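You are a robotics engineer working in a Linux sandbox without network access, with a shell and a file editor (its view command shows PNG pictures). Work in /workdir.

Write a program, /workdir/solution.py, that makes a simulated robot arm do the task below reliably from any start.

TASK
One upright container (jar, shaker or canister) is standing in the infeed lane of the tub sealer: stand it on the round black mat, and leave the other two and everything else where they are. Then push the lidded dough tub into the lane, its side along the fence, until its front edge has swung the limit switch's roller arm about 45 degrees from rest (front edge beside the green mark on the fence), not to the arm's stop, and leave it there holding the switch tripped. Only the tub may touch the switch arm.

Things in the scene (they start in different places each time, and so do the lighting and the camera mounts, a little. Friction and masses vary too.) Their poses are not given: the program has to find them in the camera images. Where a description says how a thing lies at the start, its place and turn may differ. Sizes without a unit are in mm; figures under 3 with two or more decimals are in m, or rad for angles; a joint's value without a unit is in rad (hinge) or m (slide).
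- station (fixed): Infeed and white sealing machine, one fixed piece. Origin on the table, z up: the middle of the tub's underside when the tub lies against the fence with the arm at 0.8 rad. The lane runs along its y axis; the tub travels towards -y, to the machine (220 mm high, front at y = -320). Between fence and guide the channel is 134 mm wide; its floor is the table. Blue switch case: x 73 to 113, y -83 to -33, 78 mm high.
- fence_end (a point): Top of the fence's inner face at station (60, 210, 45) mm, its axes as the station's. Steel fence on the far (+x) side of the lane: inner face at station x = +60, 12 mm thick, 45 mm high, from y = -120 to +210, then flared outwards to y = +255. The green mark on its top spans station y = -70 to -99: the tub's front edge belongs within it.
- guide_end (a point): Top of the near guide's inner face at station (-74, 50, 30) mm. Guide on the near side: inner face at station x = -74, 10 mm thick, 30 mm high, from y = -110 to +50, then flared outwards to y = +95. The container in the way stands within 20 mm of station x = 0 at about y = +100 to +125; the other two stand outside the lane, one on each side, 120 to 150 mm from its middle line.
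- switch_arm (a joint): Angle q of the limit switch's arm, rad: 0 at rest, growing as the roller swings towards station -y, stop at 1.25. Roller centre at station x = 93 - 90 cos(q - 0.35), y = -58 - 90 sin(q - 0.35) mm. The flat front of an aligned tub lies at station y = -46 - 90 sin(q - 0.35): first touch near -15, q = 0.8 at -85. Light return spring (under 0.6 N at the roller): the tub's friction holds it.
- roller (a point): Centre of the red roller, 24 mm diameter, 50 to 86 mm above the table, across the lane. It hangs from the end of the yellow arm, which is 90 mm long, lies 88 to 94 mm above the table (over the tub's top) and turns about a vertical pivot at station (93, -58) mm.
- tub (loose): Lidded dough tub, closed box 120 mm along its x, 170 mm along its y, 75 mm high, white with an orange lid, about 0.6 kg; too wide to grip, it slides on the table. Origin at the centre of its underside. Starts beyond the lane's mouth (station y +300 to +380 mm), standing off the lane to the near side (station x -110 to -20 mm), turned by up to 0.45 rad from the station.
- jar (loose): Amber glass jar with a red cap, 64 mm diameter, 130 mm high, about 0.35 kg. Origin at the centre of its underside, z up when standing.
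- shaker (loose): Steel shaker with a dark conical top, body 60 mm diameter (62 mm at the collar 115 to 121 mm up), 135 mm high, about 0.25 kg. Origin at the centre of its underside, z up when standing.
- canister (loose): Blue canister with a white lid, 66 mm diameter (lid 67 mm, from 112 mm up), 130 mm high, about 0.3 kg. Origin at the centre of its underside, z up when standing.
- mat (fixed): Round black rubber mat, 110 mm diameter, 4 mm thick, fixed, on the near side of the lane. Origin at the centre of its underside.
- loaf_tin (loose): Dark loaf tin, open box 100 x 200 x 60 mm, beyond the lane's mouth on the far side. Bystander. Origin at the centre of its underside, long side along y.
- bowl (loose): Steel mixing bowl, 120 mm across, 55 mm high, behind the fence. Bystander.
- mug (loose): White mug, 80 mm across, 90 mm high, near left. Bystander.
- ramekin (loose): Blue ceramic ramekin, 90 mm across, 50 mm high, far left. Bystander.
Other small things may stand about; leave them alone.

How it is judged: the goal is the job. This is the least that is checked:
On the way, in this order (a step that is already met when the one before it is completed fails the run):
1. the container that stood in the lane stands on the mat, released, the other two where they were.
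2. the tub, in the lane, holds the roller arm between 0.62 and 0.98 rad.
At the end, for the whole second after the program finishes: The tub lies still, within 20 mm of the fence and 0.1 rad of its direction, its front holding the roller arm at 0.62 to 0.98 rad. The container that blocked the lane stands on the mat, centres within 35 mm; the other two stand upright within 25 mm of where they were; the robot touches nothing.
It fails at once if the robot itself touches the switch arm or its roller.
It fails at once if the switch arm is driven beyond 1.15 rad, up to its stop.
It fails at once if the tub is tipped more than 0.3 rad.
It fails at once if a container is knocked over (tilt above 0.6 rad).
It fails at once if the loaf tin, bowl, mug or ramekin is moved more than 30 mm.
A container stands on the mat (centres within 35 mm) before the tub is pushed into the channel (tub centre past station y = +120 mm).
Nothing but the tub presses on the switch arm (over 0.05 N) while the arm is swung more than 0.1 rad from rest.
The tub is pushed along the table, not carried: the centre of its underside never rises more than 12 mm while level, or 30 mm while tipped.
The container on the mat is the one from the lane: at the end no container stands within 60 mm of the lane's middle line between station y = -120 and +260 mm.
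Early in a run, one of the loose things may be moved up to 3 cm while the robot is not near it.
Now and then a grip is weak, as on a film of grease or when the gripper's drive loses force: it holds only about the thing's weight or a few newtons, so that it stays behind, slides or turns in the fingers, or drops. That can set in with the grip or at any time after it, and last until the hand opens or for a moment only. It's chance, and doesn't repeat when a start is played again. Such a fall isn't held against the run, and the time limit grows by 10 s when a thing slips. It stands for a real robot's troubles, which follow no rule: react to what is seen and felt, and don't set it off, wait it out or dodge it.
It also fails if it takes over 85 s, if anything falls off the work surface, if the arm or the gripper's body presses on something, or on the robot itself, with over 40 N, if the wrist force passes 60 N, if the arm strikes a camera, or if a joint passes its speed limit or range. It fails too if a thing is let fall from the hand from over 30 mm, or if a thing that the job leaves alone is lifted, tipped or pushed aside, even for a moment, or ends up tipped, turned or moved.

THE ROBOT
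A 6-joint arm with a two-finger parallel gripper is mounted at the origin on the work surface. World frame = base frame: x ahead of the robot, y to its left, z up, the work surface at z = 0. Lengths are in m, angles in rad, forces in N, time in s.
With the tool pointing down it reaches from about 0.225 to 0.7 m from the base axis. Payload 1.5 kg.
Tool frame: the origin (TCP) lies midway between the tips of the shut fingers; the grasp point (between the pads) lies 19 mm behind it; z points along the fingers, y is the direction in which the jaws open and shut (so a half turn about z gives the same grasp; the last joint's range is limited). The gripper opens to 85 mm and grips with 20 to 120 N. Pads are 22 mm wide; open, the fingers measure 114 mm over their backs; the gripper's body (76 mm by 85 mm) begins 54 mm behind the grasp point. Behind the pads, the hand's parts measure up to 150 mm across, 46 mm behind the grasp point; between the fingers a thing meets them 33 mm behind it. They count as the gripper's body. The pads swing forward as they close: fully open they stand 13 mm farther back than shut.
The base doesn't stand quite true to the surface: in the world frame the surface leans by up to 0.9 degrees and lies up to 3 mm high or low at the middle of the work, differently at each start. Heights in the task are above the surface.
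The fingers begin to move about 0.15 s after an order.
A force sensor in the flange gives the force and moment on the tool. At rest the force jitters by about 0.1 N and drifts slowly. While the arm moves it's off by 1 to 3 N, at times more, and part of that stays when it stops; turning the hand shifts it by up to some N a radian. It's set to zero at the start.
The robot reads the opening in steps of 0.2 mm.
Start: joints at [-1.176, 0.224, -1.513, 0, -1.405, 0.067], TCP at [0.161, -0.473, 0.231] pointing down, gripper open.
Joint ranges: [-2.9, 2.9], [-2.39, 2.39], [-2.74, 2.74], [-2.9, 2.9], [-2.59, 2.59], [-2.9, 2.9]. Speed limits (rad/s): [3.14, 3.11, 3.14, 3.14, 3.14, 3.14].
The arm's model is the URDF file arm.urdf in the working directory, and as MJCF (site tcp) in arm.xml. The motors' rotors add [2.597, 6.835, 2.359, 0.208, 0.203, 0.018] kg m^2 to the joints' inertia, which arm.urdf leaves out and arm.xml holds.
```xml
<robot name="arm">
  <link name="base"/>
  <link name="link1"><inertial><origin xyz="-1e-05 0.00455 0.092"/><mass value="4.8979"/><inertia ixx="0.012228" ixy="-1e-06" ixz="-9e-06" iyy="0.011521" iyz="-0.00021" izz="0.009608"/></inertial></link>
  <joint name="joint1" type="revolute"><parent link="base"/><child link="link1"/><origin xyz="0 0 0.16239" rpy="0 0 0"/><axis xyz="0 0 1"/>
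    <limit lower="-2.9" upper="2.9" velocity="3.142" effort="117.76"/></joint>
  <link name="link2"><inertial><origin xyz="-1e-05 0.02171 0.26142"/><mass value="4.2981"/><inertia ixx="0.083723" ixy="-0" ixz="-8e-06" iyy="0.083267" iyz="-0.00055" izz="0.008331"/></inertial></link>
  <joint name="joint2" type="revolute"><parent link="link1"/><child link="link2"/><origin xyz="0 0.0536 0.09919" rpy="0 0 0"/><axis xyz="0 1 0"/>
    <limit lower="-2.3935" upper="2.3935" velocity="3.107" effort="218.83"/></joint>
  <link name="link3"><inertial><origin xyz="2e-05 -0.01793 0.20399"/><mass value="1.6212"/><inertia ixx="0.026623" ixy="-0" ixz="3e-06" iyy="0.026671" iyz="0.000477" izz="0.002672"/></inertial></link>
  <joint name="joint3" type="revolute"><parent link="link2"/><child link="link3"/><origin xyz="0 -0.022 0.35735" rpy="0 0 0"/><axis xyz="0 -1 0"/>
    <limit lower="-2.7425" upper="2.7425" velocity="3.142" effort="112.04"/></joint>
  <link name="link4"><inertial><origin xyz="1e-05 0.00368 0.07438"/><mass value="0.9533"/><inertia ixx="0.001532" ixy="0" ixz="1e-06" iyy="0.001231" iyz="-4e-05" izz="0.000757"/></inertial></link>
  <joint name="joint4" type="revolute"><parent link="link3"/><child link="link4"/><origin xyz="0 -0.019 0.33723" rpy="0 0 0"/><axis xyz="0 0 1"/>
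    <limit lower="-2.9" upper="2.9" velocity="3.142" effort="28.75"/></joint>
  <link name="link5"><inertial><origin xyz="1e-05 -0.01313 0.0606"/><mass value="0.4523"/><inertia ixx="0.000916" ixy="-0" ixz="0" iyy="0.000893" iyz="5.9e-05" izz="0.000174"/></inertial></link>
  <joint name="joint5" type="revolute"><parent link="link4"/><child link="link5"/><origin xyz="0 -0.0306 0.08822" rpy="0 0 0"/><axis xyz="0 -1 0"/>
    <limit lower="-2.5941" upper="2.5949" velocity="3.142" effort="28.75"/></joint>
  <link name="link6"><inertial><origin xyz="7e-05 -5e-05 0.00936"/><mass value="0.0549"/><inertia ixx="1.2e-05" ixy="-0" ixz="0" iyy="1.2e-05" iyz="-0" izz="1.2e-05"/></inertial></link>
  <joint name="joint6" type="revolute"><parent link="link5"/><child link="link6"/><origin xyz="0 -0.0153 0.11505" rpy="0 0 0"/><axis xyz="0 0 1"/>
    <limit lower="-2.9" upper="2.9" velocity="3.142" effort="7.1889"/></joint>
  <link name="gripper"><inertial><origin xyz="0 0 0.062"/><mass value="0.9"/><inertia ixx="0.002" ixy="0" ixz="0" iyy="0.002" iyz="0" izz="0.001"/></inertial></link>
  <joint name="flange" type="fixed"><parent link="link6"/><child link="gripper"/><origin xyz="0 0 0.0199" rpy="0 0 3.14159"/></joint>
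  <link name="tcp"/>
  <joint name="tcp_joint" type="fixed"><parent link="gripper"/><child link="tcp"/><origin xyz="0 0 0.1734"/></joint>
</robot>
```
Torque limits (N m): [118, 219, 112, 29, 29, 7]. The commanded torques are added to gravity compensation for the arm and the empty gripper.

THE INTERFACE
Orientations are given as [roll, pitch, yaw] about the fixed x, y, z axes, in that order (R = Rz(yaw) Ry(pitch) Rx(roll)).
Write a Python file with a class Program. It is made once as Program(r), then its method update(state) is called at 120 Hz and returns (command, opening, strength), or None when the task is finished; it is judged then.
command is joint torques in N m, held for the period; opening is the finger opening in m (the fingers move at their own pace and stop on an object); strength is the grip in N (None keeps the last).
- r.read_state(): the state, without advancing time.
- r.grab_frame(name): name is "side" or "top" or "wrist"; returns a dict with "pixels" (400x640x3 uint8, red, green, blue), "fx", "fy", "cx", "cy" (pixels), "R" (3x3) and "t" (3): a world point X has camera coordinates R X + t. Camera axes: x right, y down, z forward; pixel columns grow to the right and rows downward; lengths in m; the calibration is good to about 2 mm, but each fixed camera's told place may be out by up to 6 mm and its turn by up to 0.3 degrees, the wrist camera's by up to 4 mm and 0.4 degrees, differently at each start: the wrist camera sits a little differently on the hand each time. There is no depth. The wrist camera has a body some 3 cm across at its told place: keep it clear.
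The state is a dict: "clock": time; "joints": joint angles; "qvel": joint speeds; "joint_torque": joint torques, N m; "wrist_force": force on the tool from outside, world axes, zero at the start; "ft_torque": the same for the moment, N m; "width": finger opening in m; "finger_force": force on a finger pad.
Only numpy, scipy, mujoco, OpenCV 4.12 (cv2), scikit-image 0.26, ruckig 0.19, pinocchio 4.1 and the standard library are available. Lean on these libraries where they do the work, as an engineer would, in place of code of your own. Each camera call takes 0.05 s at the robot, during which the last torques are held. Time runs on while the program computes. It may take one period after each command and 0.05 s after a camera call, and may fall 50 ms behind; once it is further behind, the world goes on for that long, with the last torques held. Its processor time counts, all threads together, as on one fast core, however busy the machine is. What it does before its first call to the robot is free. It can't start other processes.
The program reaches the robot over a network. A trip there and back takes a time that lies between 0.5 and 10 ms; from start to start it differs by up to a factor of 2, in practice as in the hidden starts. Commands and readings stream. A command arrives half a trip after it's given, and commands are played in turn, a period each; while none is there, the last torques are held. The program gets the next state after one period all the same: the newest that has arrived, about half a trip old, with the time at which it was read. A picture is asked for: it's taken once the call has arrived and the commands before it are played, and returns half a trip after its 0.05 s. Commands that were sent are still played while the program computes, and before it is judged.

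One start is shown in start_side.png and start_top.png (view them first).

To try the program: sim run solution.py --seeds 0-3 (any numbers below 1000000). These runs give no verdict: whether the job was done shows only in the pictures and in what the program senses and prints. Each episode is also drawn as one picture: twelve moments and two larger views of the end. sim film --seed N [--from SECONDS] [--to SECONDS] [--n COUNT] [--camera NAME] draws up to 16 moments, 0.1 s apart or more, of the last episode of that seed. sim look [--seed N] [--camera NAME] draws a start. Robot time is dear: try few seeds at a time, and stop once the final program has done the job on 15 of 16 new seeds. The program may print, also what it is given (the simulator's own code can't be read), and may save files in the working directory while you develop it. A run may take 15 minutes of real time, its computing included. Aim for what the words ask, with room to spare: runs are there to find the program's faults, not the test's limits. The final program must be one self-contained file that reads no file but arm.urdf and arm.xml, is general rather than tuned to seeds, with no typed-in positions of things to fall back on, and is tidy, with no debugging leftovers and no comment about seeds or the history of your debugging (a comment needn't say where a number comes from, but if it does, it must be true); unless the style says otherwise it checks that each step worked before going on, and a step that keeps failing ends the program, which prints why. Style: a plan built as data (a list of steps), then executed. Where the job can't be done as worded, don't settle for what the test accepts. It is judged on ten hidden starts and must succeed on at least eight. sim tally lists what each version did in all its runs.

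View /workdir/start_side.png

View /workdir/start_top.png

```bash
cd /workdir; ls -la; cat arm.xml; sim --help; nproc; which python python3; python3 -V
```

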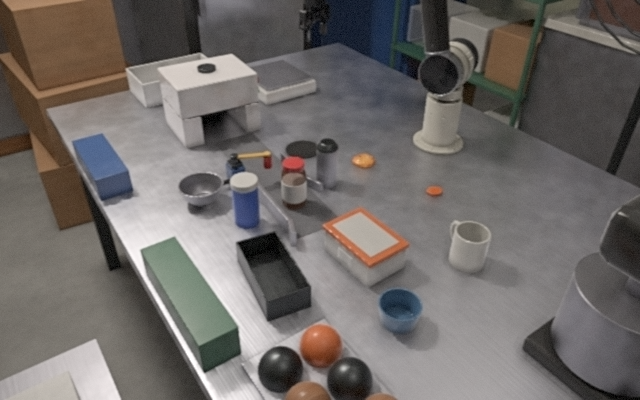

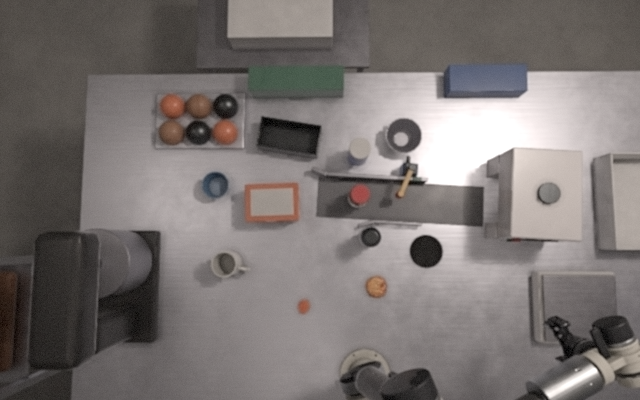

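```text
total 688
drwxr-xr-x  3 agent agent   4096 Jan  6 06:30 .
drwxr-xr-x 23 root  root    4096 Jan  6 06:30 ..
-rw-r--r--  1 agent agent   3036 Jan  1  1970 arm.urdf
-rw-r--r--  1 agent agent   2072 Jan  1  1970 arm.xml
drwxr-xr-x  2 agent agent   4096 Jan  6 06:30 pics
-rw-r--r--  1 agent agent 359973 Jan  1  1970 start_side.png
-rw-r--r--  1 agent agent 322094 Jan  1  1970 start_top.png
<mujoco model="arm">
  <compiler angle="radian" eulerseq="XYZ"/>
  <worldbody>
    <body name="link1" pos="0 0 0.16239" euler="0 0 0">
      <joint name="joint1" axis="0 0 1" range="-2.9 2.9" armature="2.6"/>
      <inertial pos="-1e-05 0.00455 0.092" mass="4.8979" fullinertia="0.012228 0.011521 0.009608 -1e-06 -9e-06 -0.00021"/>
      <body name="link2" pos="0 0.0536 0.09919" euler="0 0 0">
        <joint name="joint2" axis="0 1 0" range="-2.3935 2.3935" armature="6.83"/>
        <inertial pos="-1e-05 0.02171 0.26142" mass="4.2981" fullinertia="0.083723 0.083267 0.008331 -0 -8e-06 -0.00055"/>
        <body name="link3" pos="0 -0.022 0.35735" euler="0 0 0">
          <joint name="joint3" axis="0 -1 0" range="-2.7425 2.7425" armature="2.36"/>
          <inertial pos="2e-05 -0.01793 0.20399" mass="1.6212" fullinertia="0.026623 0.026671 0.002672 -0 3e-06 0.000477"/>
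          <body name="link4" pos="0 -0.019 0.33723" euler="0 0 0">
            <joint name="joint4" axis="0 0 1" range="-2.9 2.9" armature="0.208"/>
            <inertial pos="1e-05 0.00368 0.07438" mass="0.9533" fullinertia="0.001532 0.001231 0.000757 0 1e-06 -4e-05"/>
            <body name="link5" pos="0 -0.0306 0.08822" euler="0 0 0">
              <joint name="joint5" axis="0 -1 0" range="-2.5941 2.5949" armature="0.203"/>
              <inertial pos="1e-05 -0.01313 0.0606" mass="0.4523" fullinertia="0.000916 0.000893 0.000174 -0 0 5.9e-05"/>
              <body name="link6" pos="0 -0.0153 0.11505" euler="0 0 0">
                <joint name="joint6" axis="0 0 1" range="-2.9 2.9" armature="0.0175"/>
                <inertial pos="7e-05 -5e-05 0.00936" mass="0.0549" fullinertia="1.2e-05 1.2e-05 1.2e-05 -0 0 -0"/>
                <body name="gripper" pos="0 0 0.0199" euler="0 0 3.14159">
                  <inertial pos="0 0 0.062" mass="0.9" diaginertia="0.002 0.002 0.001"/>
                  <site name="tcp" pos="0 0 0.1734"/>
                </body>
              </body>
            </body>
          </body>
        </body>
      </body>
    </body>
  </worldbody>
</mujoco>usage: sim [-h] {run,look,film,tally} ...

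positional arguments:
  {run,look,film,tally}

options:
  -h, --help            show this help message and exit
4
/bin/python
/bin/python3
Python 3.13.15
```

```bash
cd /workdir; for c in run look film tally; do sim $c --help; done; sim tally; ls pics; python -c "import matplotlib; print('mpl')"; python -c "import PIL; print('pil')"
```

```bash
cd /workdir; sim look --seed 1 --camera wrist; sim look --seed 1; ls pics
```

```text
usage: sim run [-h] [--seeds SEEDS] [--film] program

positional arguments:
  program

options:
  -h, --help     show this help message and exit
  --seeds SEEDS
  --film
usage: sim look [-h] [--seed SEED] [--camera CAMERA]

options:
  -h, --help       show this help message and exit
  --seed SEED
  --camera CAMERA
usage: sim film [-h] [--seed SEED] [--from START] [--to STOP] [--n N]
                [--camera CAMERA]

options:
  -h, --help       show this help message and exit
  --seed SEED
  --from START
  --to STOP
  --n N
  --camera CAMERA
usage: sim tally [-h] [program]

positional arguments:
  program

options:
  -h, --help  show this help message and exit
no runs yet
pil
Traceback (most recent call last):
  File "<string>", line 1, in <module>
    import matplotlib; print('mpl')
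    ^^^^^^^^^^^^^^^^^
ModuleNotFoundError: No module named 'matplotlib'
```

```text
picture: /workdir/pics/look_1.png
picture: /workdir/pics/look_2.png
look_1.png
look_2.png
```

View /workdir/pics/look_1.png

View /workdir/pics/look_2.png

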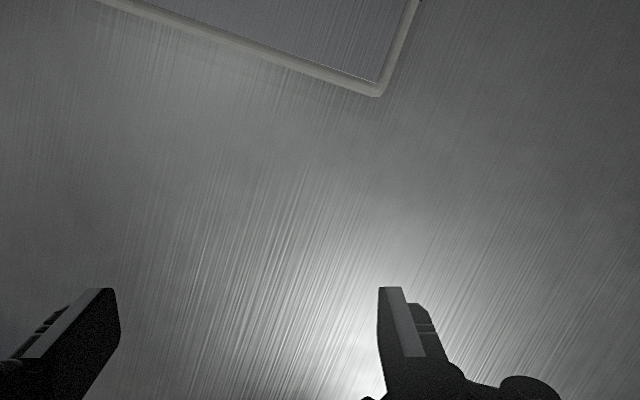

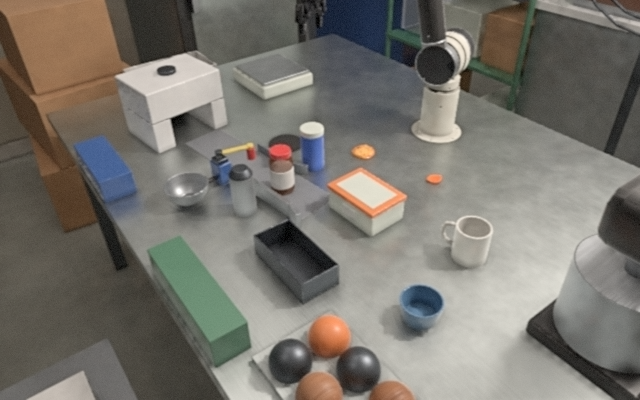

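```bash
cd /workdir; mkdir -p dev data; cat > dev/cap.py <<'E'
import pickle, os, numpy as np
class Program:
    def __init__(s, r):
        s.r=r
    def update(s, st):
        d={n:s.r.grab_frame(n) for n in ("top","side","wrist")}
        d['state']=st
        k=len([f for f in os.listdir('/workdir/data') if f.startswith('cap')])
        pickle.dump(d,open(f'/workdir/data/cap{k}.pkl','wb'))
        if k==0:
            print(st)
        for n in ("top","side","wrist"):
            f=d[n]; R=np.array(f['R']); print(n,f['fx'],f['fy'],f['cx'],f['cy'],np.round(-R.T@np.array(f['t']),3),np.round(R,3).tolist())
        return None
E
time sim run dev/cap.py --seeds 0-7; ls data pics
```

```text
seed 0: ran (1.46 s)
  peaks (forces smoothed over 0.04 s; joint_speed as a share of its limit): {'wrist_N': 0.04, 'joint_speed': 0.0}
  printed:
    top 418.16090788696897 418.16090788696897 319.15451809466515 205.13962659785054 [0.425 0.107 1.387] [[-0.007, -1.0, -0.007], [-0.995, 0.008, -0.102], [0.102, 0.006, -0.995]]
    side 509.8928748306815 509.8928748306815 321.9933747259148 190.529453416646 [1.159 0.948 0.833] [[-0.821, 0.57, 0.023], [0.322, 0.496, -0.806], [-0.471, -0.655, -0.591]]
    wrist 448.1606990181814 448.1606990181814 317.6705198341733 196.4268878242244 [ 0.167 -0.555  0.375] [[-0.947, -0.322, 0.0], [-0.306, 0.899, 0.315], [-0.102, 0.298, -0.949]]
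seed 1: ran (1.46 s)
  peaks (forces smoothed over 0.04 s; joint_speed as a share of its limit): {'wrist_N': 0.02, 'joint_speed': 0.0}
  printed:
    {'clock': 0.0, 'joints': array([-1.17640939e+00,  2.24365815e-01, -1.51387680e+00,  1.01432072e-04,
           -1.40459814e+00,  6.66054341e-02]), 'qvel': array([-3.10583691e-04,  3.23643058e-04, -1.42879183e-03, -7.62713276e-05,
            1.79247725e-03,  1.37985123e-03]), 'joint_torque': array([ 2.18811678e-01, -1.81745151e+01,  1.27089059e+01, -5.66989784e-01,
            1.50779334e-02,  9.76216624e-03]), 'wrist_force': array([0., 0., 0.]), 'ft_torque': array([0.00580007, 0.00386649, 0.00218553]), 'finger_force': 0.0, 'width': 0.08544600000000001}
    top 418.16090788696897 418.16090788696897 319.15451809466515 205.13962659785054 [0.424 0.13  1.407] [[-0.02, -1.0, -0.002], [-0.995, 0.02, -0.098], [0.098, 0.0, -0.995]]
    side 509.8928748306815 509.8928748306815 321.9933747259148 190.529453416646 [1.168 0.97  0.829] [[-0.805, 0.594, -0.009], [0.353, 0.467, -0.811], [-0.477, -0.656, -0.585]]
    wrist 448.1606990181814 448.1606990181814 317.6705198341733 196.4268878242244 [ 0.166 -0.555  0.375] [[-0.947, -0.322, 0.0], [-0.306, 0.899, 0.315], [-0.102, 0.298, -0.949]]
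seed 2: ran (1.46 s)
  peaks (forces smoothed over 0.04 s; joint_speed as a share of its limit): {'wrist_N': 0.01, 'joint_speed': 0.0}
  printed:
    top 418.16090788696897 418.16090788696897 319.15451809466515 205.13962659785054 [0.415 0.131 1.41 ] [[0.015, -1.0, 0.013], [-0.994, -0.016, -0.109], [0.11, -0.011, -0.994]]
    side 509.8928748306815 509.8928748306815 321.9933747259148 190.529453416646 [1.152 0.964 0.869] [[-0.833, 0.554, 0.008], [0.333, 0.513, -0.791], [-0.442, -0.656, -0.612]]
    wrist 448.1606990181814 448.1606990181814 317.6705198341733 196.4268878242244 [ 0.166 -0.555  0.375] [[-0.947, -0.322, 0.0], [-0.306, 0.899, 0.315], [-0.102, 0.298, -0.949]]
seed 3: ran (1.46 s)
  peaks (forces smoothed over 0.04 s; joint_speed as a share of its limit): {'wrist_N': 0.04, 'joint_speed': 0.0}
  printed:
    top 418.16090788696897 418.16090788696897 319.15451809466515 205.13962659785054 [0.41  0.123 1.408] [[0.023, -1.0, -0.01], [-0.995, -0.022, -0.095], [0.095, 0.013, -0.995]]
    side 509.8928748306815 509.8928748306815 321.9933747259148 190.529453416646 [1.126 0.975 0.834] [[-0.827, 0.563, -0.005], [0.33, 0.477, -0.815], [-0.456, -0.675, -0.58]]
    wrist 448.1606990181814 448.1606990181814 317.6705198341733 196.4268878242244 [ 0.167 -0.555  0.375] [[-0.947, -0.322, 0.0], [-0.306, 0.899, 0.315], [-0.102, 0.298, -0.949]]
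seed 4: ran (1.46 s)
  peaks (forces smoothed over 0.04 s; joint_speed as a share of its limit): {'wrist_N': 0.02, 'joint_speed': 0.0}
  printed:
    top 418.16090788696897 418.16090788696897 319.15451809466515 205.13962659785054 [0.42  0.119 1.413] [[0.012, -1.0, -0.01], [-0.994, -0.011, -0.104], [0.104, 0.011, -0.995]]
    side 509.8928748306815 509.8928748306815 321.9933747259148 190.529453416646 [1.181 0.944 0.848] [[-0.798, 0.602, 0.013], [0.343, 0.471, -0.812], [-0.495, -0.644, -0.583]]
    wrist 448.1606990181814 448.1606990181814 317.6705198341733 196.4268878242244 [ 0.166 -0.555  0.375] [[-0.947, -0.322, 0.0], [-0.306, 0.899, 0.315], [-0.102, 0.298, -0.949]]
seed 5: ran (1.46 s)
  peaks (forces smoothed over 0.04 s; joint_speed as a share of its limit): {'wrist_N': 0.03, 'joint_speed': 0.0}
  printed:
    top 418.16090788696897 418.16090788696897 319.15451809466515 205.13962659785054 [0.417 0.123 1.396] [[-0.016, -1.0, 0.002], [-0.995, 0.016, -0.098], [0.098, -0.003, -0.995]]
    side 509.8928748306815 509.8928748306815 321.9933747259148 190.529453416646 [1.141 0.955 0.853] [[-0.812, 0.583, -0.012], [0.354, 0.476, -0.805], [-0.464, -0.658, -0.593]]
    wrist 448.1606990181814 448.1606990181814 317.6705198341733 196.4268878242244 [ 0.166 -0.555  0.375] [[-0.947, -0.322, 0.0], [-0.306, 0.899, 0.315], [-0.102, 0.298, -0.949]]
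seed 6: ran (1.46 s)
  peaks (forces smoothed over 0.04 s; joint_speed as a share of its limit): {'wrist_N': 0.02, 'joint_speed': 0.0}
  printed:
    top 418.16090788696897 418.16090788696897 319.15451809466515 205.13962659785054 [0.459 0.111 1.403] [[0.013, -1.0, 0.0], [-0.997, -0.013, -0.078], [0.078, 0.001, -0.997]]
    side 509.8928748306815 509.8928748306815 321.9933747259148 190.529453416646 [1.167 0.953 0.835] [[-0.815, 0.579, 0.03], [0.312, 0.481, -0.82], [-0.489, -0.659, -0.572]]
    wrist 448.1606990181814 448.1606990181814 317.6705198341733 196.4268878242244 [ 0.166 -0.555  0.375] [[-0.947, -0.322, 0.0], [-0.306, 0.899, 0.315], [-0.102, 0.298, -0.949]]
seed 7: ran (1.46 s)
  peaks (forces smoothed over 0.04 s; joint_speed as a share of its limit): {'wrist_N': 0.02, 'joint_speed': 0.0}
  printed:
    top 418.16090788696897 418.16090788696897 319.15451809466515 205.13962659785054 [0.394 0.102 1.39 ] [[0.03, -0.999, -0.023], [-0.992, -0.027, -0.121], [0.12, 0.027, -0.992]]
    side 509.8928748306815 509.8928748306815 321.9933747259148 190.529453416646 [1.134 0.94  0.859] [[-0.798, 0.602, -0.021], [0.386, 0.484, -0.786], [-0.462, -0.635, -0.618]]
    wrist 448.1606990181814 448.1606990181814 317.6705198341733 196.4268878242244 [ 0.167 -0.555  0.375] [[-0.947, -0.322, 0.0], [-0.306, 0.899, 0.315], [-0.102, 0.298, -0.949]]
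8 run
data:
cap0.pkl
cap1.pkl
cap2.pkl
cap3.pkl
cap4.pkl
cap5.pkl
cap6.pkl
cap7.pkl

pics:
look_1.png
look_2.png

real	0m5.597s
user	0m0.024s
sys	0m0.000s
```

```bash
cd /workdir; cat > dev/m.py <<'E'
import pickle,cv2,numpy as np
T=[];S=[]
for k in range(8):
    d=pickle.load(open(f'data/cap{k}.pkl','rb'))
    T.append(cv2.resize(d['top']['pixels'][100:310,190:520],None,fx=2.4,fy=2.4,interpolation=cv2.INTER_CUBIC))
    S.append(cv2.resize(d['side']['pixels'][90:300,130:460],None,fx=2.4,fy=2.4,interpolation=cv2.INTER_CUBIC))
for n,L in(('t',T),('s',S)):
    cv2.imwrite(f'pics/m{n}.png',np.vstack([np.hstack(L[i:i+2]) for i in range(0,8,2)])[...,::-1])
E
python dev/m.py
```

View /workdir/pics/mt.png

View /workdir/pics/ms.png

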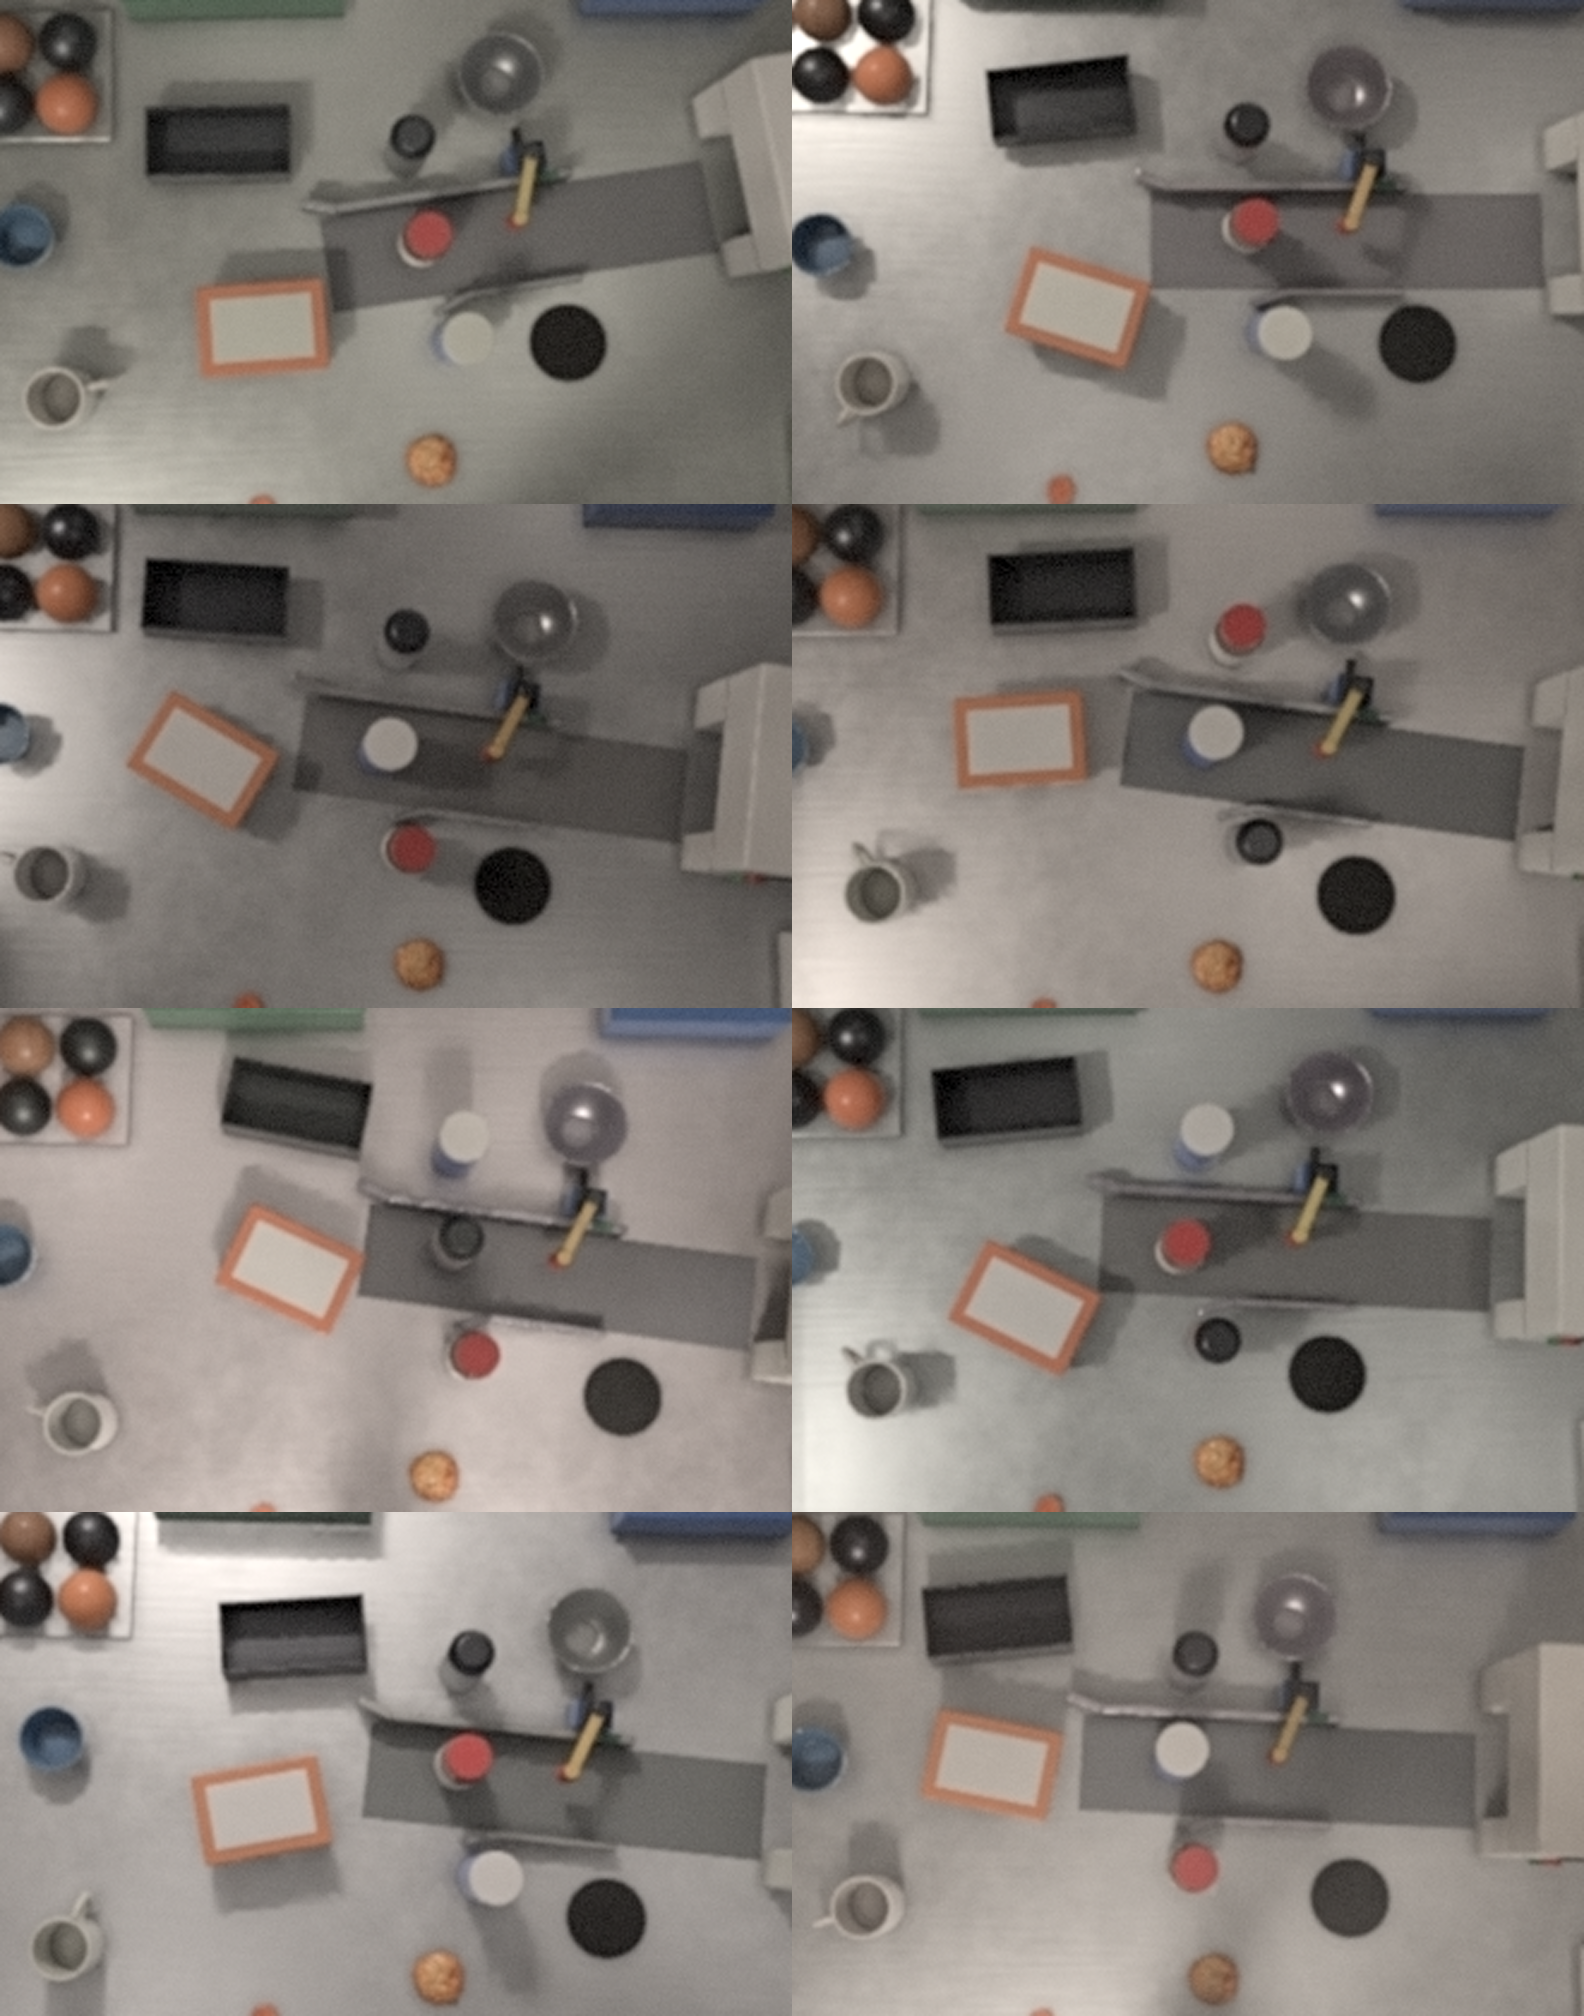

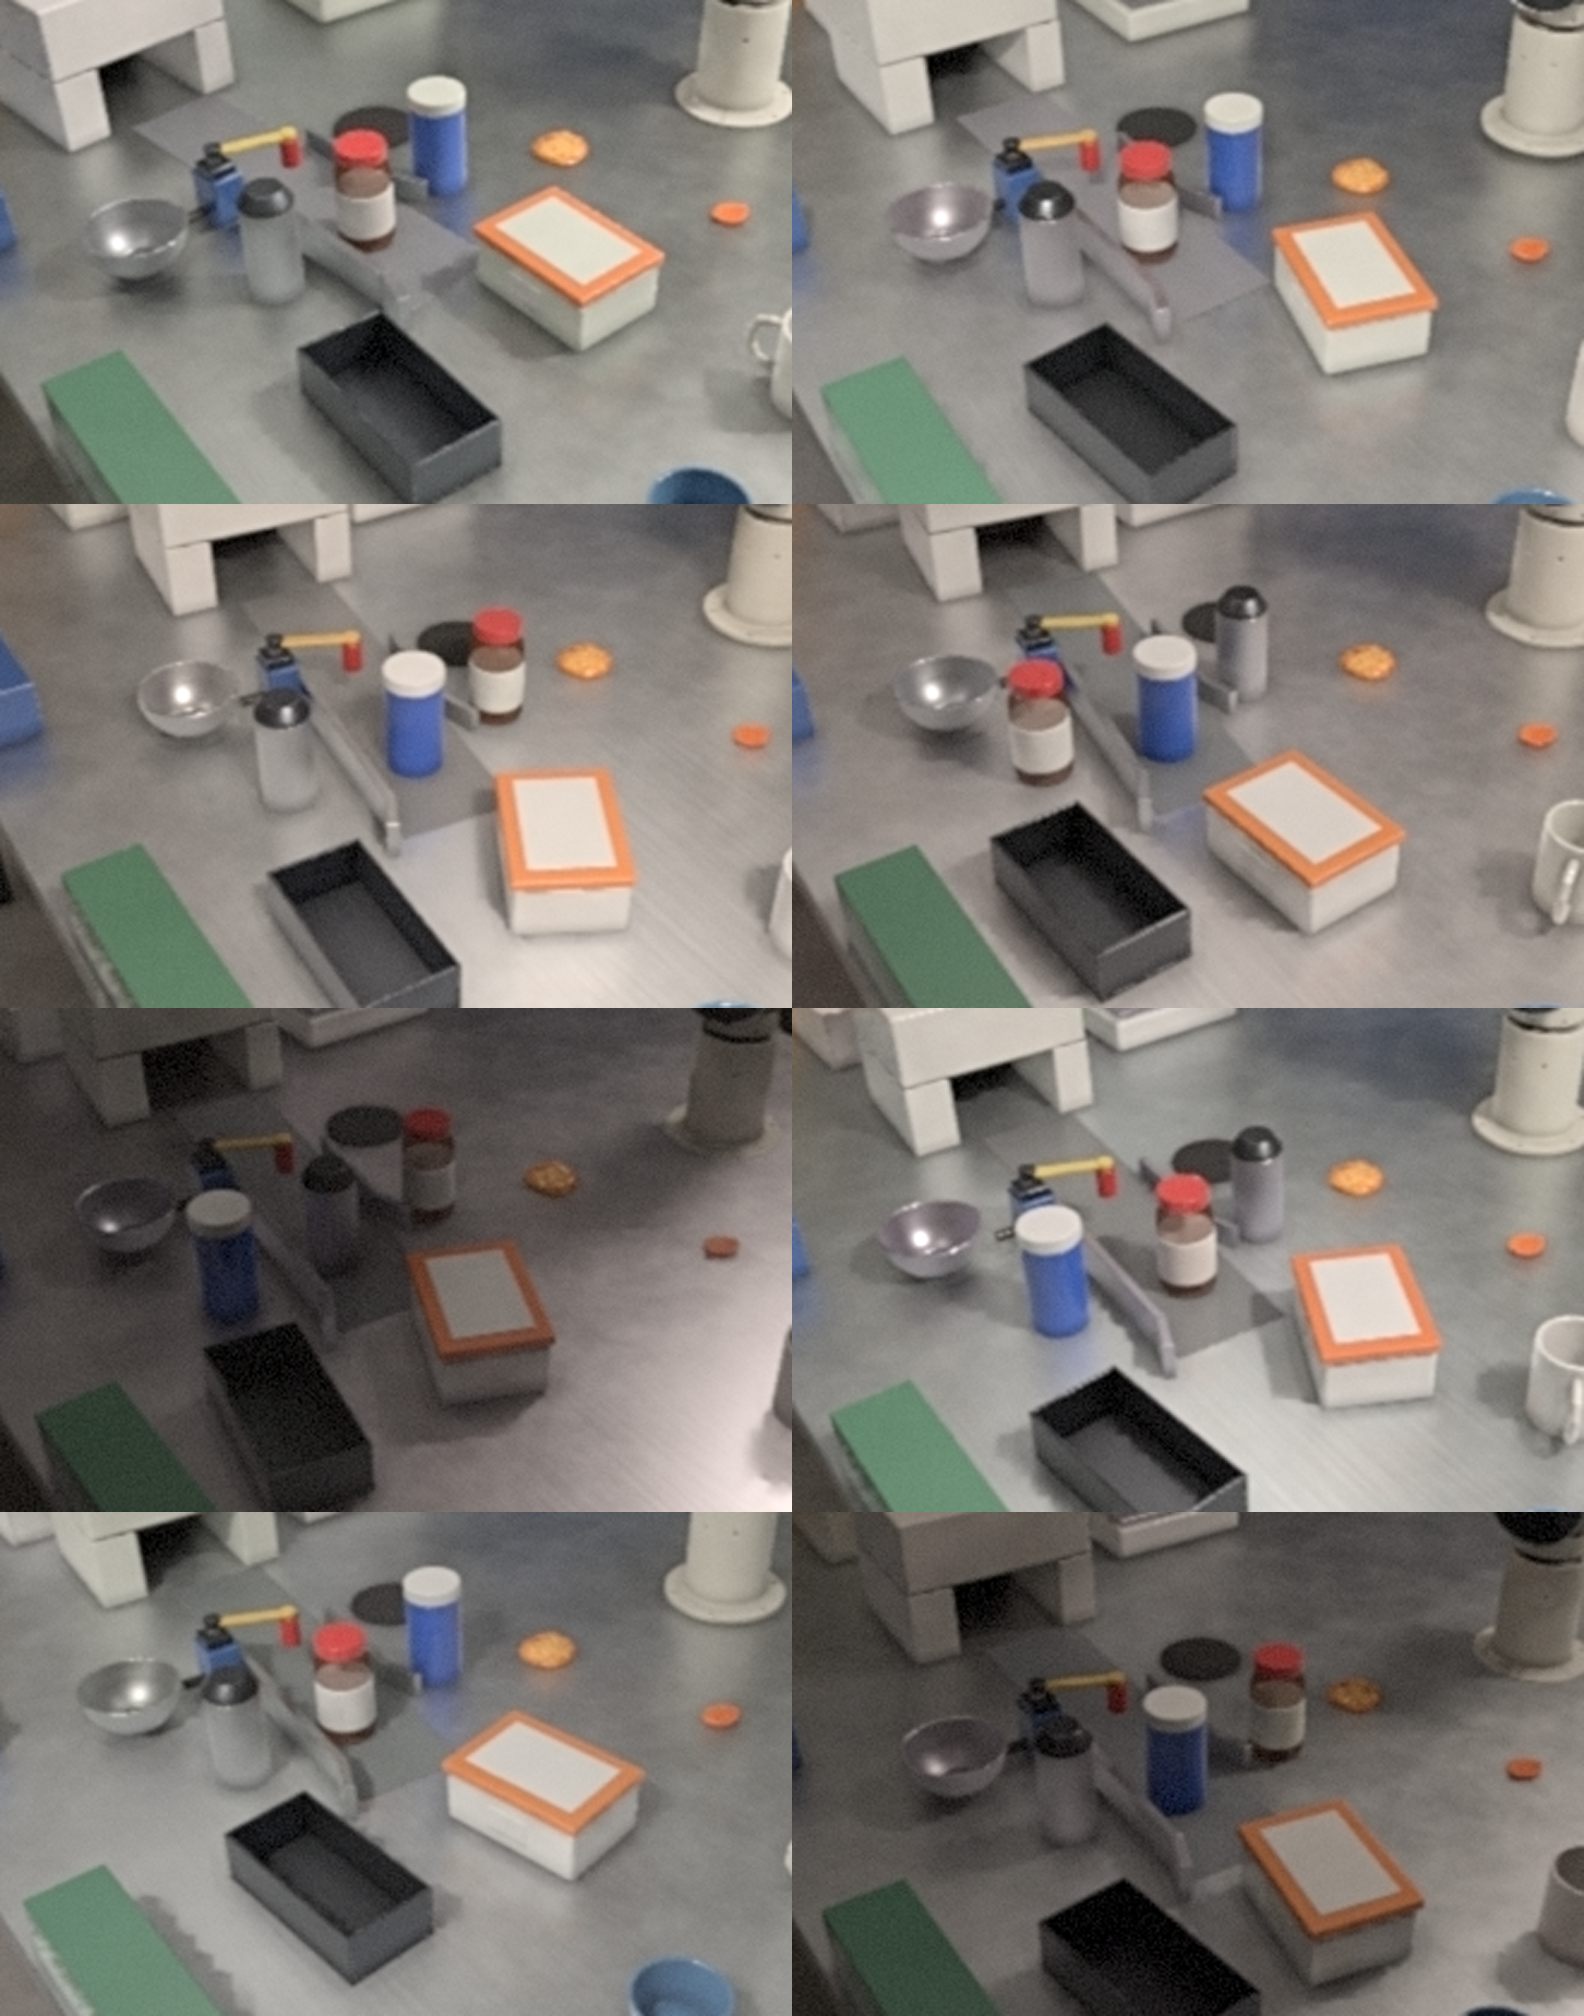

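```bash
cd /workdir; cat > dev/m2.py <<'E'
import pickle,cv2,numpy as np
T=[]
for k in range(8):
    f=pickle.load(open(f'data/cap{k}.pkl','rb'))['top']
    R,t=np.array(f['R']),np.array(f['t'])
    ys,xs=np.meshgrid(np.arange(0.7,-0.45,-0.0015),np.arange(0.85,0.15,-0.0015))
    P=np.stack([xs,ys,0*xs],-1)@R.T+t
    u=f['fx']*P[...,0]/P[...,2]+f['cx'];v=f['fy']*P[...,1]/P[...,2]+f['cy']
    im=cv2.remap(f['pixels'],u.astype('f4'),v.astype('f4'),cv2.INTER_CUBIC)
    for x in np.arange(.2,.85,.1):
        for y in np.arange(-.4,.7,.1):
            cv2.drawMarker(im,(int((0.7-y)/.0015),int((0.85-x)/.0015)),(0,255,255) if abs(y)>.01 and abs(x-.5)>.01 else (255,0,255),cv2.MARKER_CROSS,7)
    T.append(im)
cv2.imwrite(f'pics/mt.png',np.vstack([np.hstack(T[i:i+2]) for i in range(0,8,2)])[...,::-1])
import mujoco
m=mujoco.MjModel.from_xml_path('arm.xml');d=mujoco.MjData(m)
c=pickle.load(open('data/cap0.pkl','rb'));d.qpos[:]=c['state']['joints'];mujoco.mj_forward(m,d)
Rt=d.site_xmat[0].reshape(3,3);f=c['wrist'];print(Rt,d.site_xpos[0]);print(Rt.T@(-f['R'].T@f['t']-d.site_xpos[0]));print(f['R']@Rt, f.keys())
E
python dev/m2.py
```

View /workdir/pics/mt.png

```text
[[ 3.21929760e-01 -9.46763476e-01 -3.87216520e-04]
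 [-9.46762727e-01 -3.21929993e-01  1.19072074e-03]
 [-1.25198751e-03 -1.67262725e-05 -9.99999216e-01]] [ 0.16087571 -0.47312549  0.23071124]
[ 0.07949199  0.02115305 -0.14392906]
[[ 5.14573362e-04  9.99999853e-01 -1.68992586e-04]
 [-9.49592138e-01  4.35657774e-04 -3.13487768e-01]
 [-3.13487649e-01  3.21786485e-04  9.49592223e-01]] dict_keys(['pixels', 'fx', 'fy', 'cx', 'cy', 'R', 't'])
```

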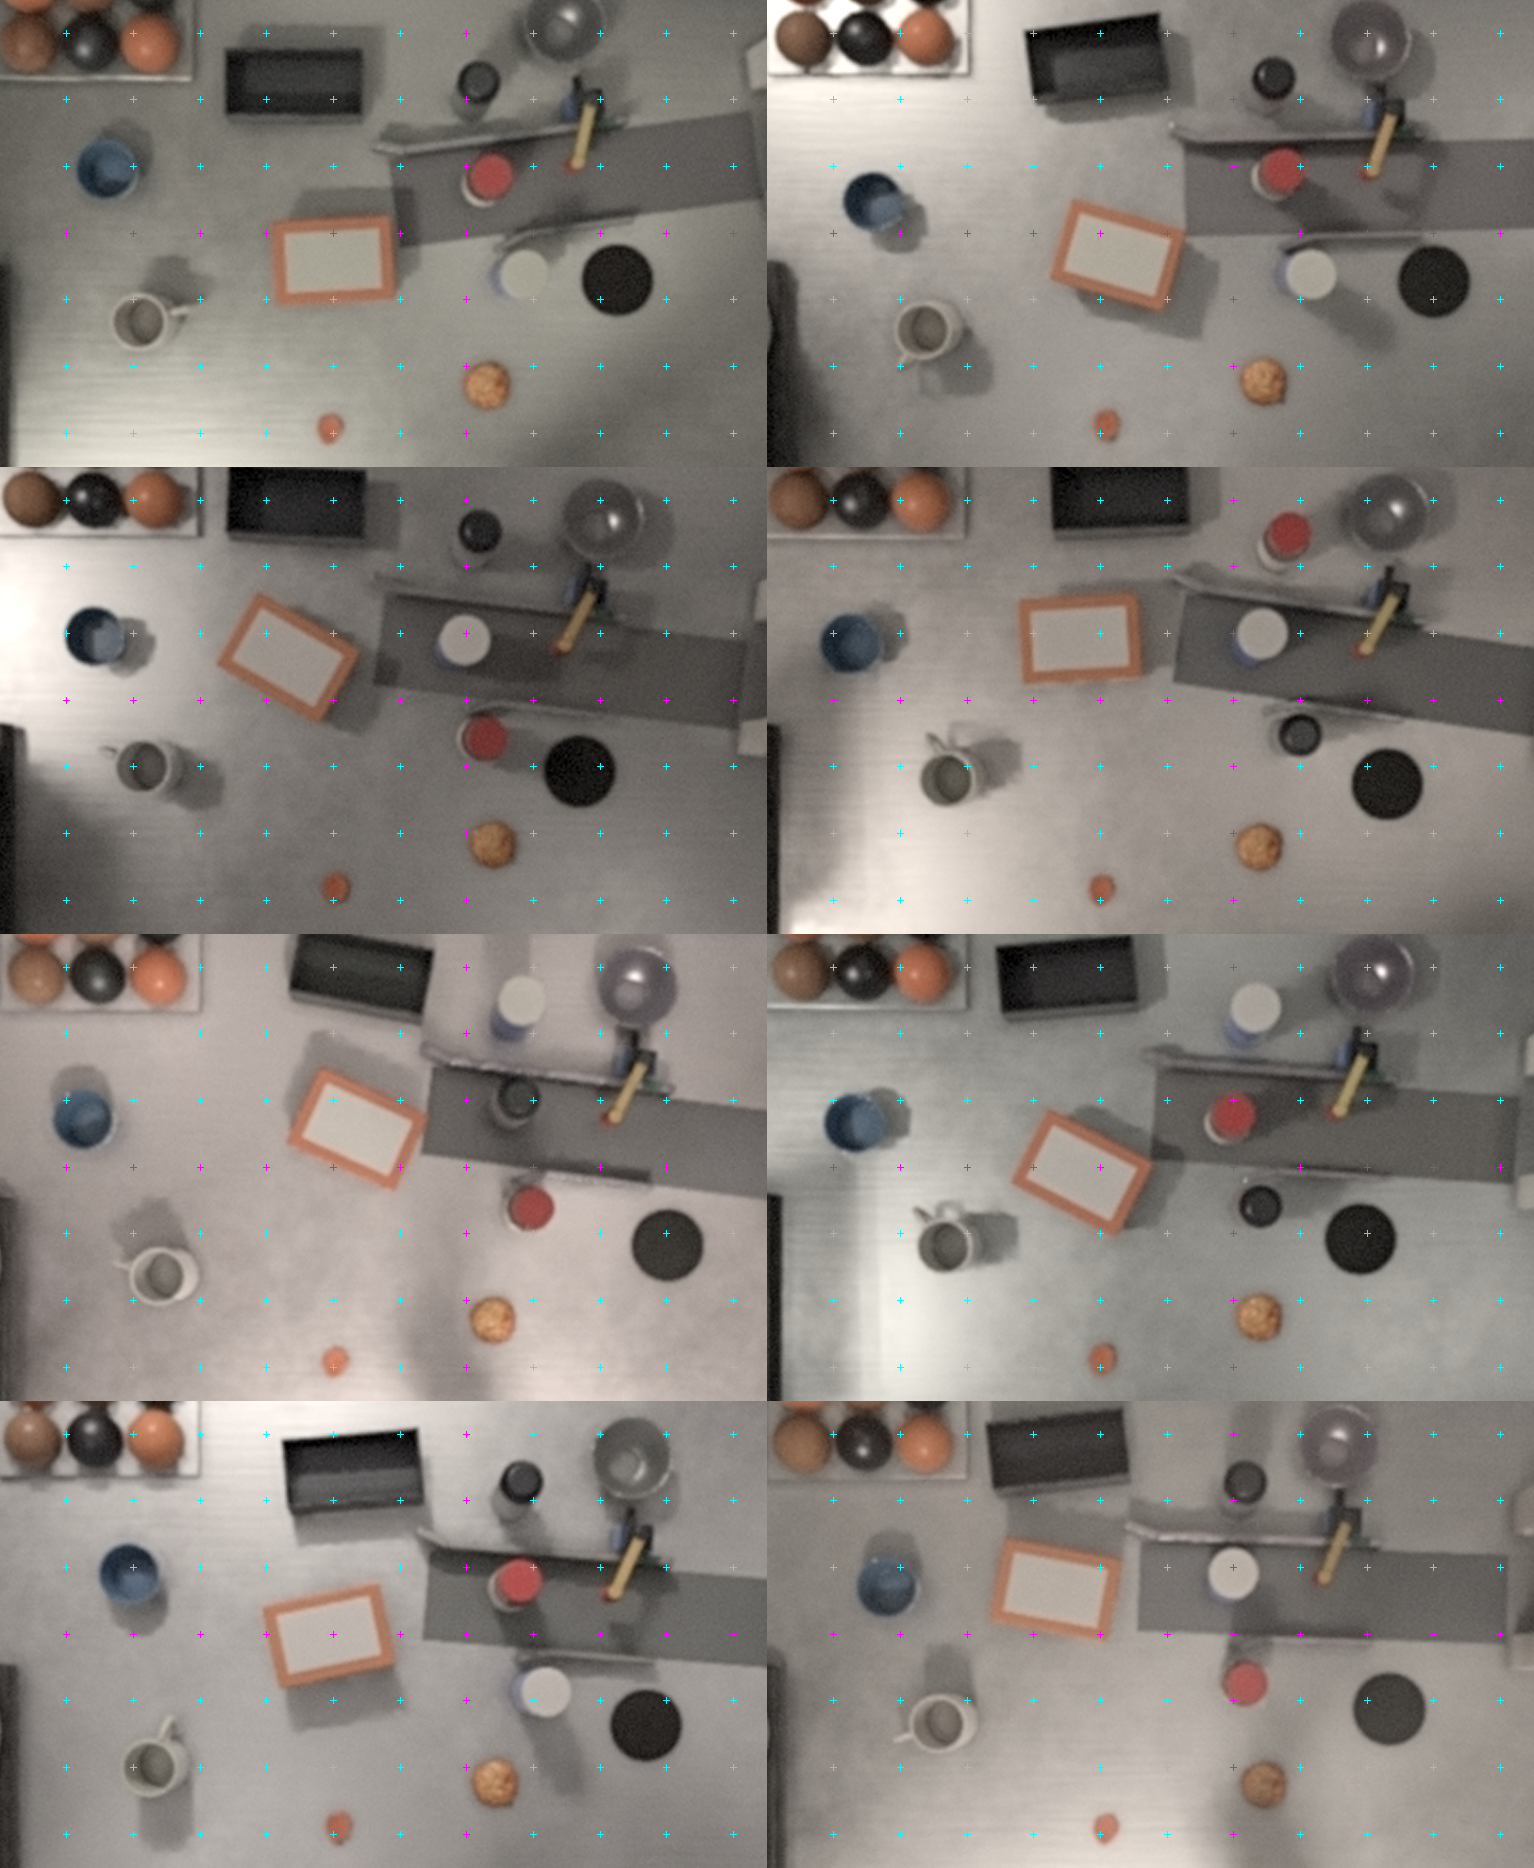

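```bash
cd /workdir; cat > dev/motion.py <<'E'
import numpy as np, mujoco
from scipy.spatial.transform import Rotation
DT=1/120
def smooth(u):
    u=min(max(u,0.),1.); return u**3*(10-15*u+6*u*u)
def tool_rotation(yaw,lean=0.):
    return Rotation.from_euler('xyz',[np.pi,-lean,yaw]).as_matrix()
class Arm:
    def __init__(s,state):
        s.m=mujoco.MjModel.from_xml_path('arm.xml'); s.d=mujoco.MjData(s.m)
        s.state=state; s.q=np.array(state['joints']); s.v=np.zeros(6); s.a=np.zeros(6); s.i=np.zeros(6)
        s.opening=.085; s.strength=60.; s.log=[]
    def fk(s,q):
        s.d.qpos[:]=q; mujoco.mj_kinematics(s.m,s.d)
        return s.d.site_xpos[0].copy(), s.d.site_xmat[0].reshape(3,3).copy()
    def ik(s,p,R,q,n=3):
        q=q.copy(); J=np.zeros((6,6))
        for _ in range(n):
            p0,R0=s.fk(q); mujoco.mj_comPos(s.m,s.d); mujoco.mj_jacSite(s.m,s.d,J[:3],J[3:],0)
            E=R@R0.T
            e=np.r_[p-p0,.5*(E[2,1]-E[1,2]),.5*(E[0,2]-E[2,0]),.5*(E[1,0]-E[0,1])]
            dq=J.T@np.linalg.solve(J@J.T+1e-6*np.eye(6),e)
            q+=dq/max(1,np.abs(dq).max()/.3)
        return q
    def tick(s,q=None):
        q=s.q if q is None else q
        v=(q-s.q)/DT; a=(v-s.v)/DT
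        st=s.state
        e=s.q-s.v*DT*0.5-st['joints']; ev=s.v-st['qvel']
        s.q,s.v=q,v
        s.d.qpos[:]=q; s.d.qvel[:]=v; mujoco.mj_forward(s.m,s.d)
        M=np.zeros((6,6)); mujoco.mj_fullM(s.m,M,s.d.qM)
        b=s.d.qfrc_bias.copy(); s.d.qvel[:]=0; mujoco.mj_forward(s.m,s.d); b-=s.d.qfrc_bias
        w=25.
        s.i+=e*DT*w*w*5
        tau=M@(a+w*w*e+1.6*w*ev+s.i)+b
        s.log.append(np.r_[st['clock'],q,v,a,st['joints'],st['qvel'],tau,st['wrist_force'],st['joint_torque']])
        yield (tau,s.opening,s.strength)
    def move(s,p,yaw,T):
        seed=np.array([np.arctan2(p[1],p[0]),.2,-1.5,0,-1.4,0]); seed[5]=seed[0]-yaw
        g=s.ik(np.array(p),tool_rotation(yaw),seed,30); q0=s.q.copy(); n=int(T/DT)
        print(np.round(g,2))
        for k in range(1,n+1): yield from s.tick(q0+(g-q0)*smooth(k/n))
    def wait(s,T):
        for k in range(int(T/DT)): yield from s.tick()
E
cat dev/motion.py > dev/survey.py; cat >> dev/survey.py <<'E'
import pickle,os
class Program:
    def __init__(s,r):
        s.r=r; s.arm=Arm(r.read_state()); s.g=s.run()
    def run(s):
        a=s.arm; F=[]
        def g(n):
            f=s.r.grab_frame(n); f['name']=n; f['q']=a.state['joints']; F.append(f)
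        g('top'); g('side')
        for p,y,T in [((.52,-.12,.3),-1.57,2.),((.56,-.07,.3),0,1.3),((.52,0.0,.3),1.57,1.3),((.52,.22,.3),0,1.3),((.55,0,.2),0,1.2)]:
            yield from a.move(p,y,T); yield from a.wait(.3); g('wrist'); yield from a.wait(.05)
        g('top'); g('side')
        k=len([f for f in os.listdir('/workdir/data') if f.startswith('sv')])
        pickle.dump((F,np.array(a.log)),open(f'/workdir/data/sv{k}_{os.getpid()}.pkl','wb'))
    def update(s,st):
        s.arm.state=st
        return next(s.g,None)
E
python -c "import mujoco;print(mujoco.__version__); help(mujoco.mj_fullM)" | head -20;  sim run dev/survey.py --seeds 0
```

```text
3.10.0
Help on built-in function mj_fullM in module mujoco._functions:

mj_fullM(...) method of pybind11_builtins.pybind11_detail_function_record_v1_system_libcpp_abi1 instance
    mj_fullM(m: mujoco._structs.MjModel, d: mujoco._structs.MjData, dst: typing.Annotated[numpy.typing.NDArray[numpy.float64], "[m, n]", "flags.writeable", "flags.c_contiguous"]) -> None

    Convert sparse inertia matrix into full (i.e. dense) matrix.

seed 0: stopped at 0.11 s: the program stopped with an error, or used up its computing time (0.11 s)
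  peaks (forces smoothed over 0.04 s; joint_speed as a share of its limit): {'wrist_N': 0.03, 'joint_speed': 0.0}
  printed:
    Traceback (most recent call last):
      File "/workdir/dev/survey.py", line 62, in update
        return next(s.g,None)
      File "/workdir/dev/survey.py", line 56, in run
        yield from a.move(p,y,T); yield from a.wait(.3); g('wrist'); yield from a.wait(.05)
        ^^^^^^^^^^^^^^^^^^^^^^^^
      File "/workdir/dev/survey.py", line 43, in move
        for k in range(1,n+1): yield from s.tick(q0+(g-q0)*smooth(k/n))
                               ^^^^^^^^^^^^^^^^^^^^^^^^^^^^^^^^^^^^^^^^
      File "/workdir/dev/survey.py", line 32, in tick
        M=np.zeros((6,6)); mujoco.mj_fullM(s.m,M,s.d.qM)
                           ~~~~~~~~~~~~~~~^^^^^^^^^^^^^^
    TypeError: mj_fullM(): incompatible function arguments. The following argument types are supported:
        1. (m: mujoco._structs.MjModel, d: mujoco._structs.MjData, dst: typing.Annotated[numpy.typing.NDArray[numpy.float64], "[m, n]", "flags.writeable", "flags.c_contiguous"]) -> None
    
    Invoked with: <mujoco._structs.MjModel object at 0x7f0576524c30>, array([[0., 0., 0., 0., 0., 0.],
           [0., 0., 0., 0., 0., 0.],
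           [0., 0., 0., 0., 0., 0.],
           [0., 0., 0., 0., 0., 0.],
           [0., 0., 0., 0., 0., 0.],
           [0., 0., 0., 0., 0., 0.]]), array([ 3.39377274e+00,  8.20345183e+00, -8.87310041e-02,  2.94168010e+00,
           -5.34835893e-01,  8.54373204e-03,  2.50924460e-01, -2.71737860e-02,
            2.83954572e-02,  1.03363107e-01,  2.43326115e-01, -1.60552047e-03,
            5.52090888e-02,  1.84955753e-02,  7.03582641e-03,  1.85120004e-02,
           -3.08941438e-07,  1.67926736e-04, -6.01523315e-07, -2.63878212e-07,
           -1.01007834e-03])
    [-0.16  0.3  -1.25 -0.   -1.58  1.41]
1 run
```

```bash
cd /workdir; sed -i 's/mj_fullM(s.m,M,s.d.qM)/mj_fullM(s.m,s.d,M)/' dev/survey.py dev/motion.py;  sim run dev/survey.py --seeds 0; ls data pics
```

```text
seed 0: ran (10.62 s)
  peaks (forces smoothed over 0.04 s; joint_speed as a share of its limit): {'wrist_N': 1.23, 'joint_speed': 0.9}
  printed:
    [-0.16  0.3  -1.25 -0.   -1.58  1.41]
    [-0.07  0.4  -1.13 -0.   -1.61 -0.07]
    [ 0.06  0.26 -1.3  -0.   -1.58 -1.51]
    [ 0.46  0.4  -1.13 -0.   -1.61  0.46]
    [ 0.06  0.38 -1.39 -0.   -1.37  0.06]
seed 0 drawn, picture: /workdir/pics/film_10_0.png
1 run
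data:
cap0.pkl
cap1.pkl
cap2.pkl
cap3.pkl
cap4.pkl
cap5.pkl
cap6.pkl
cap7.pkl
sv0_2188.pkl

pics:
film_10_0.png
look_1.png
look_2.png
ms.png
mt.png
```

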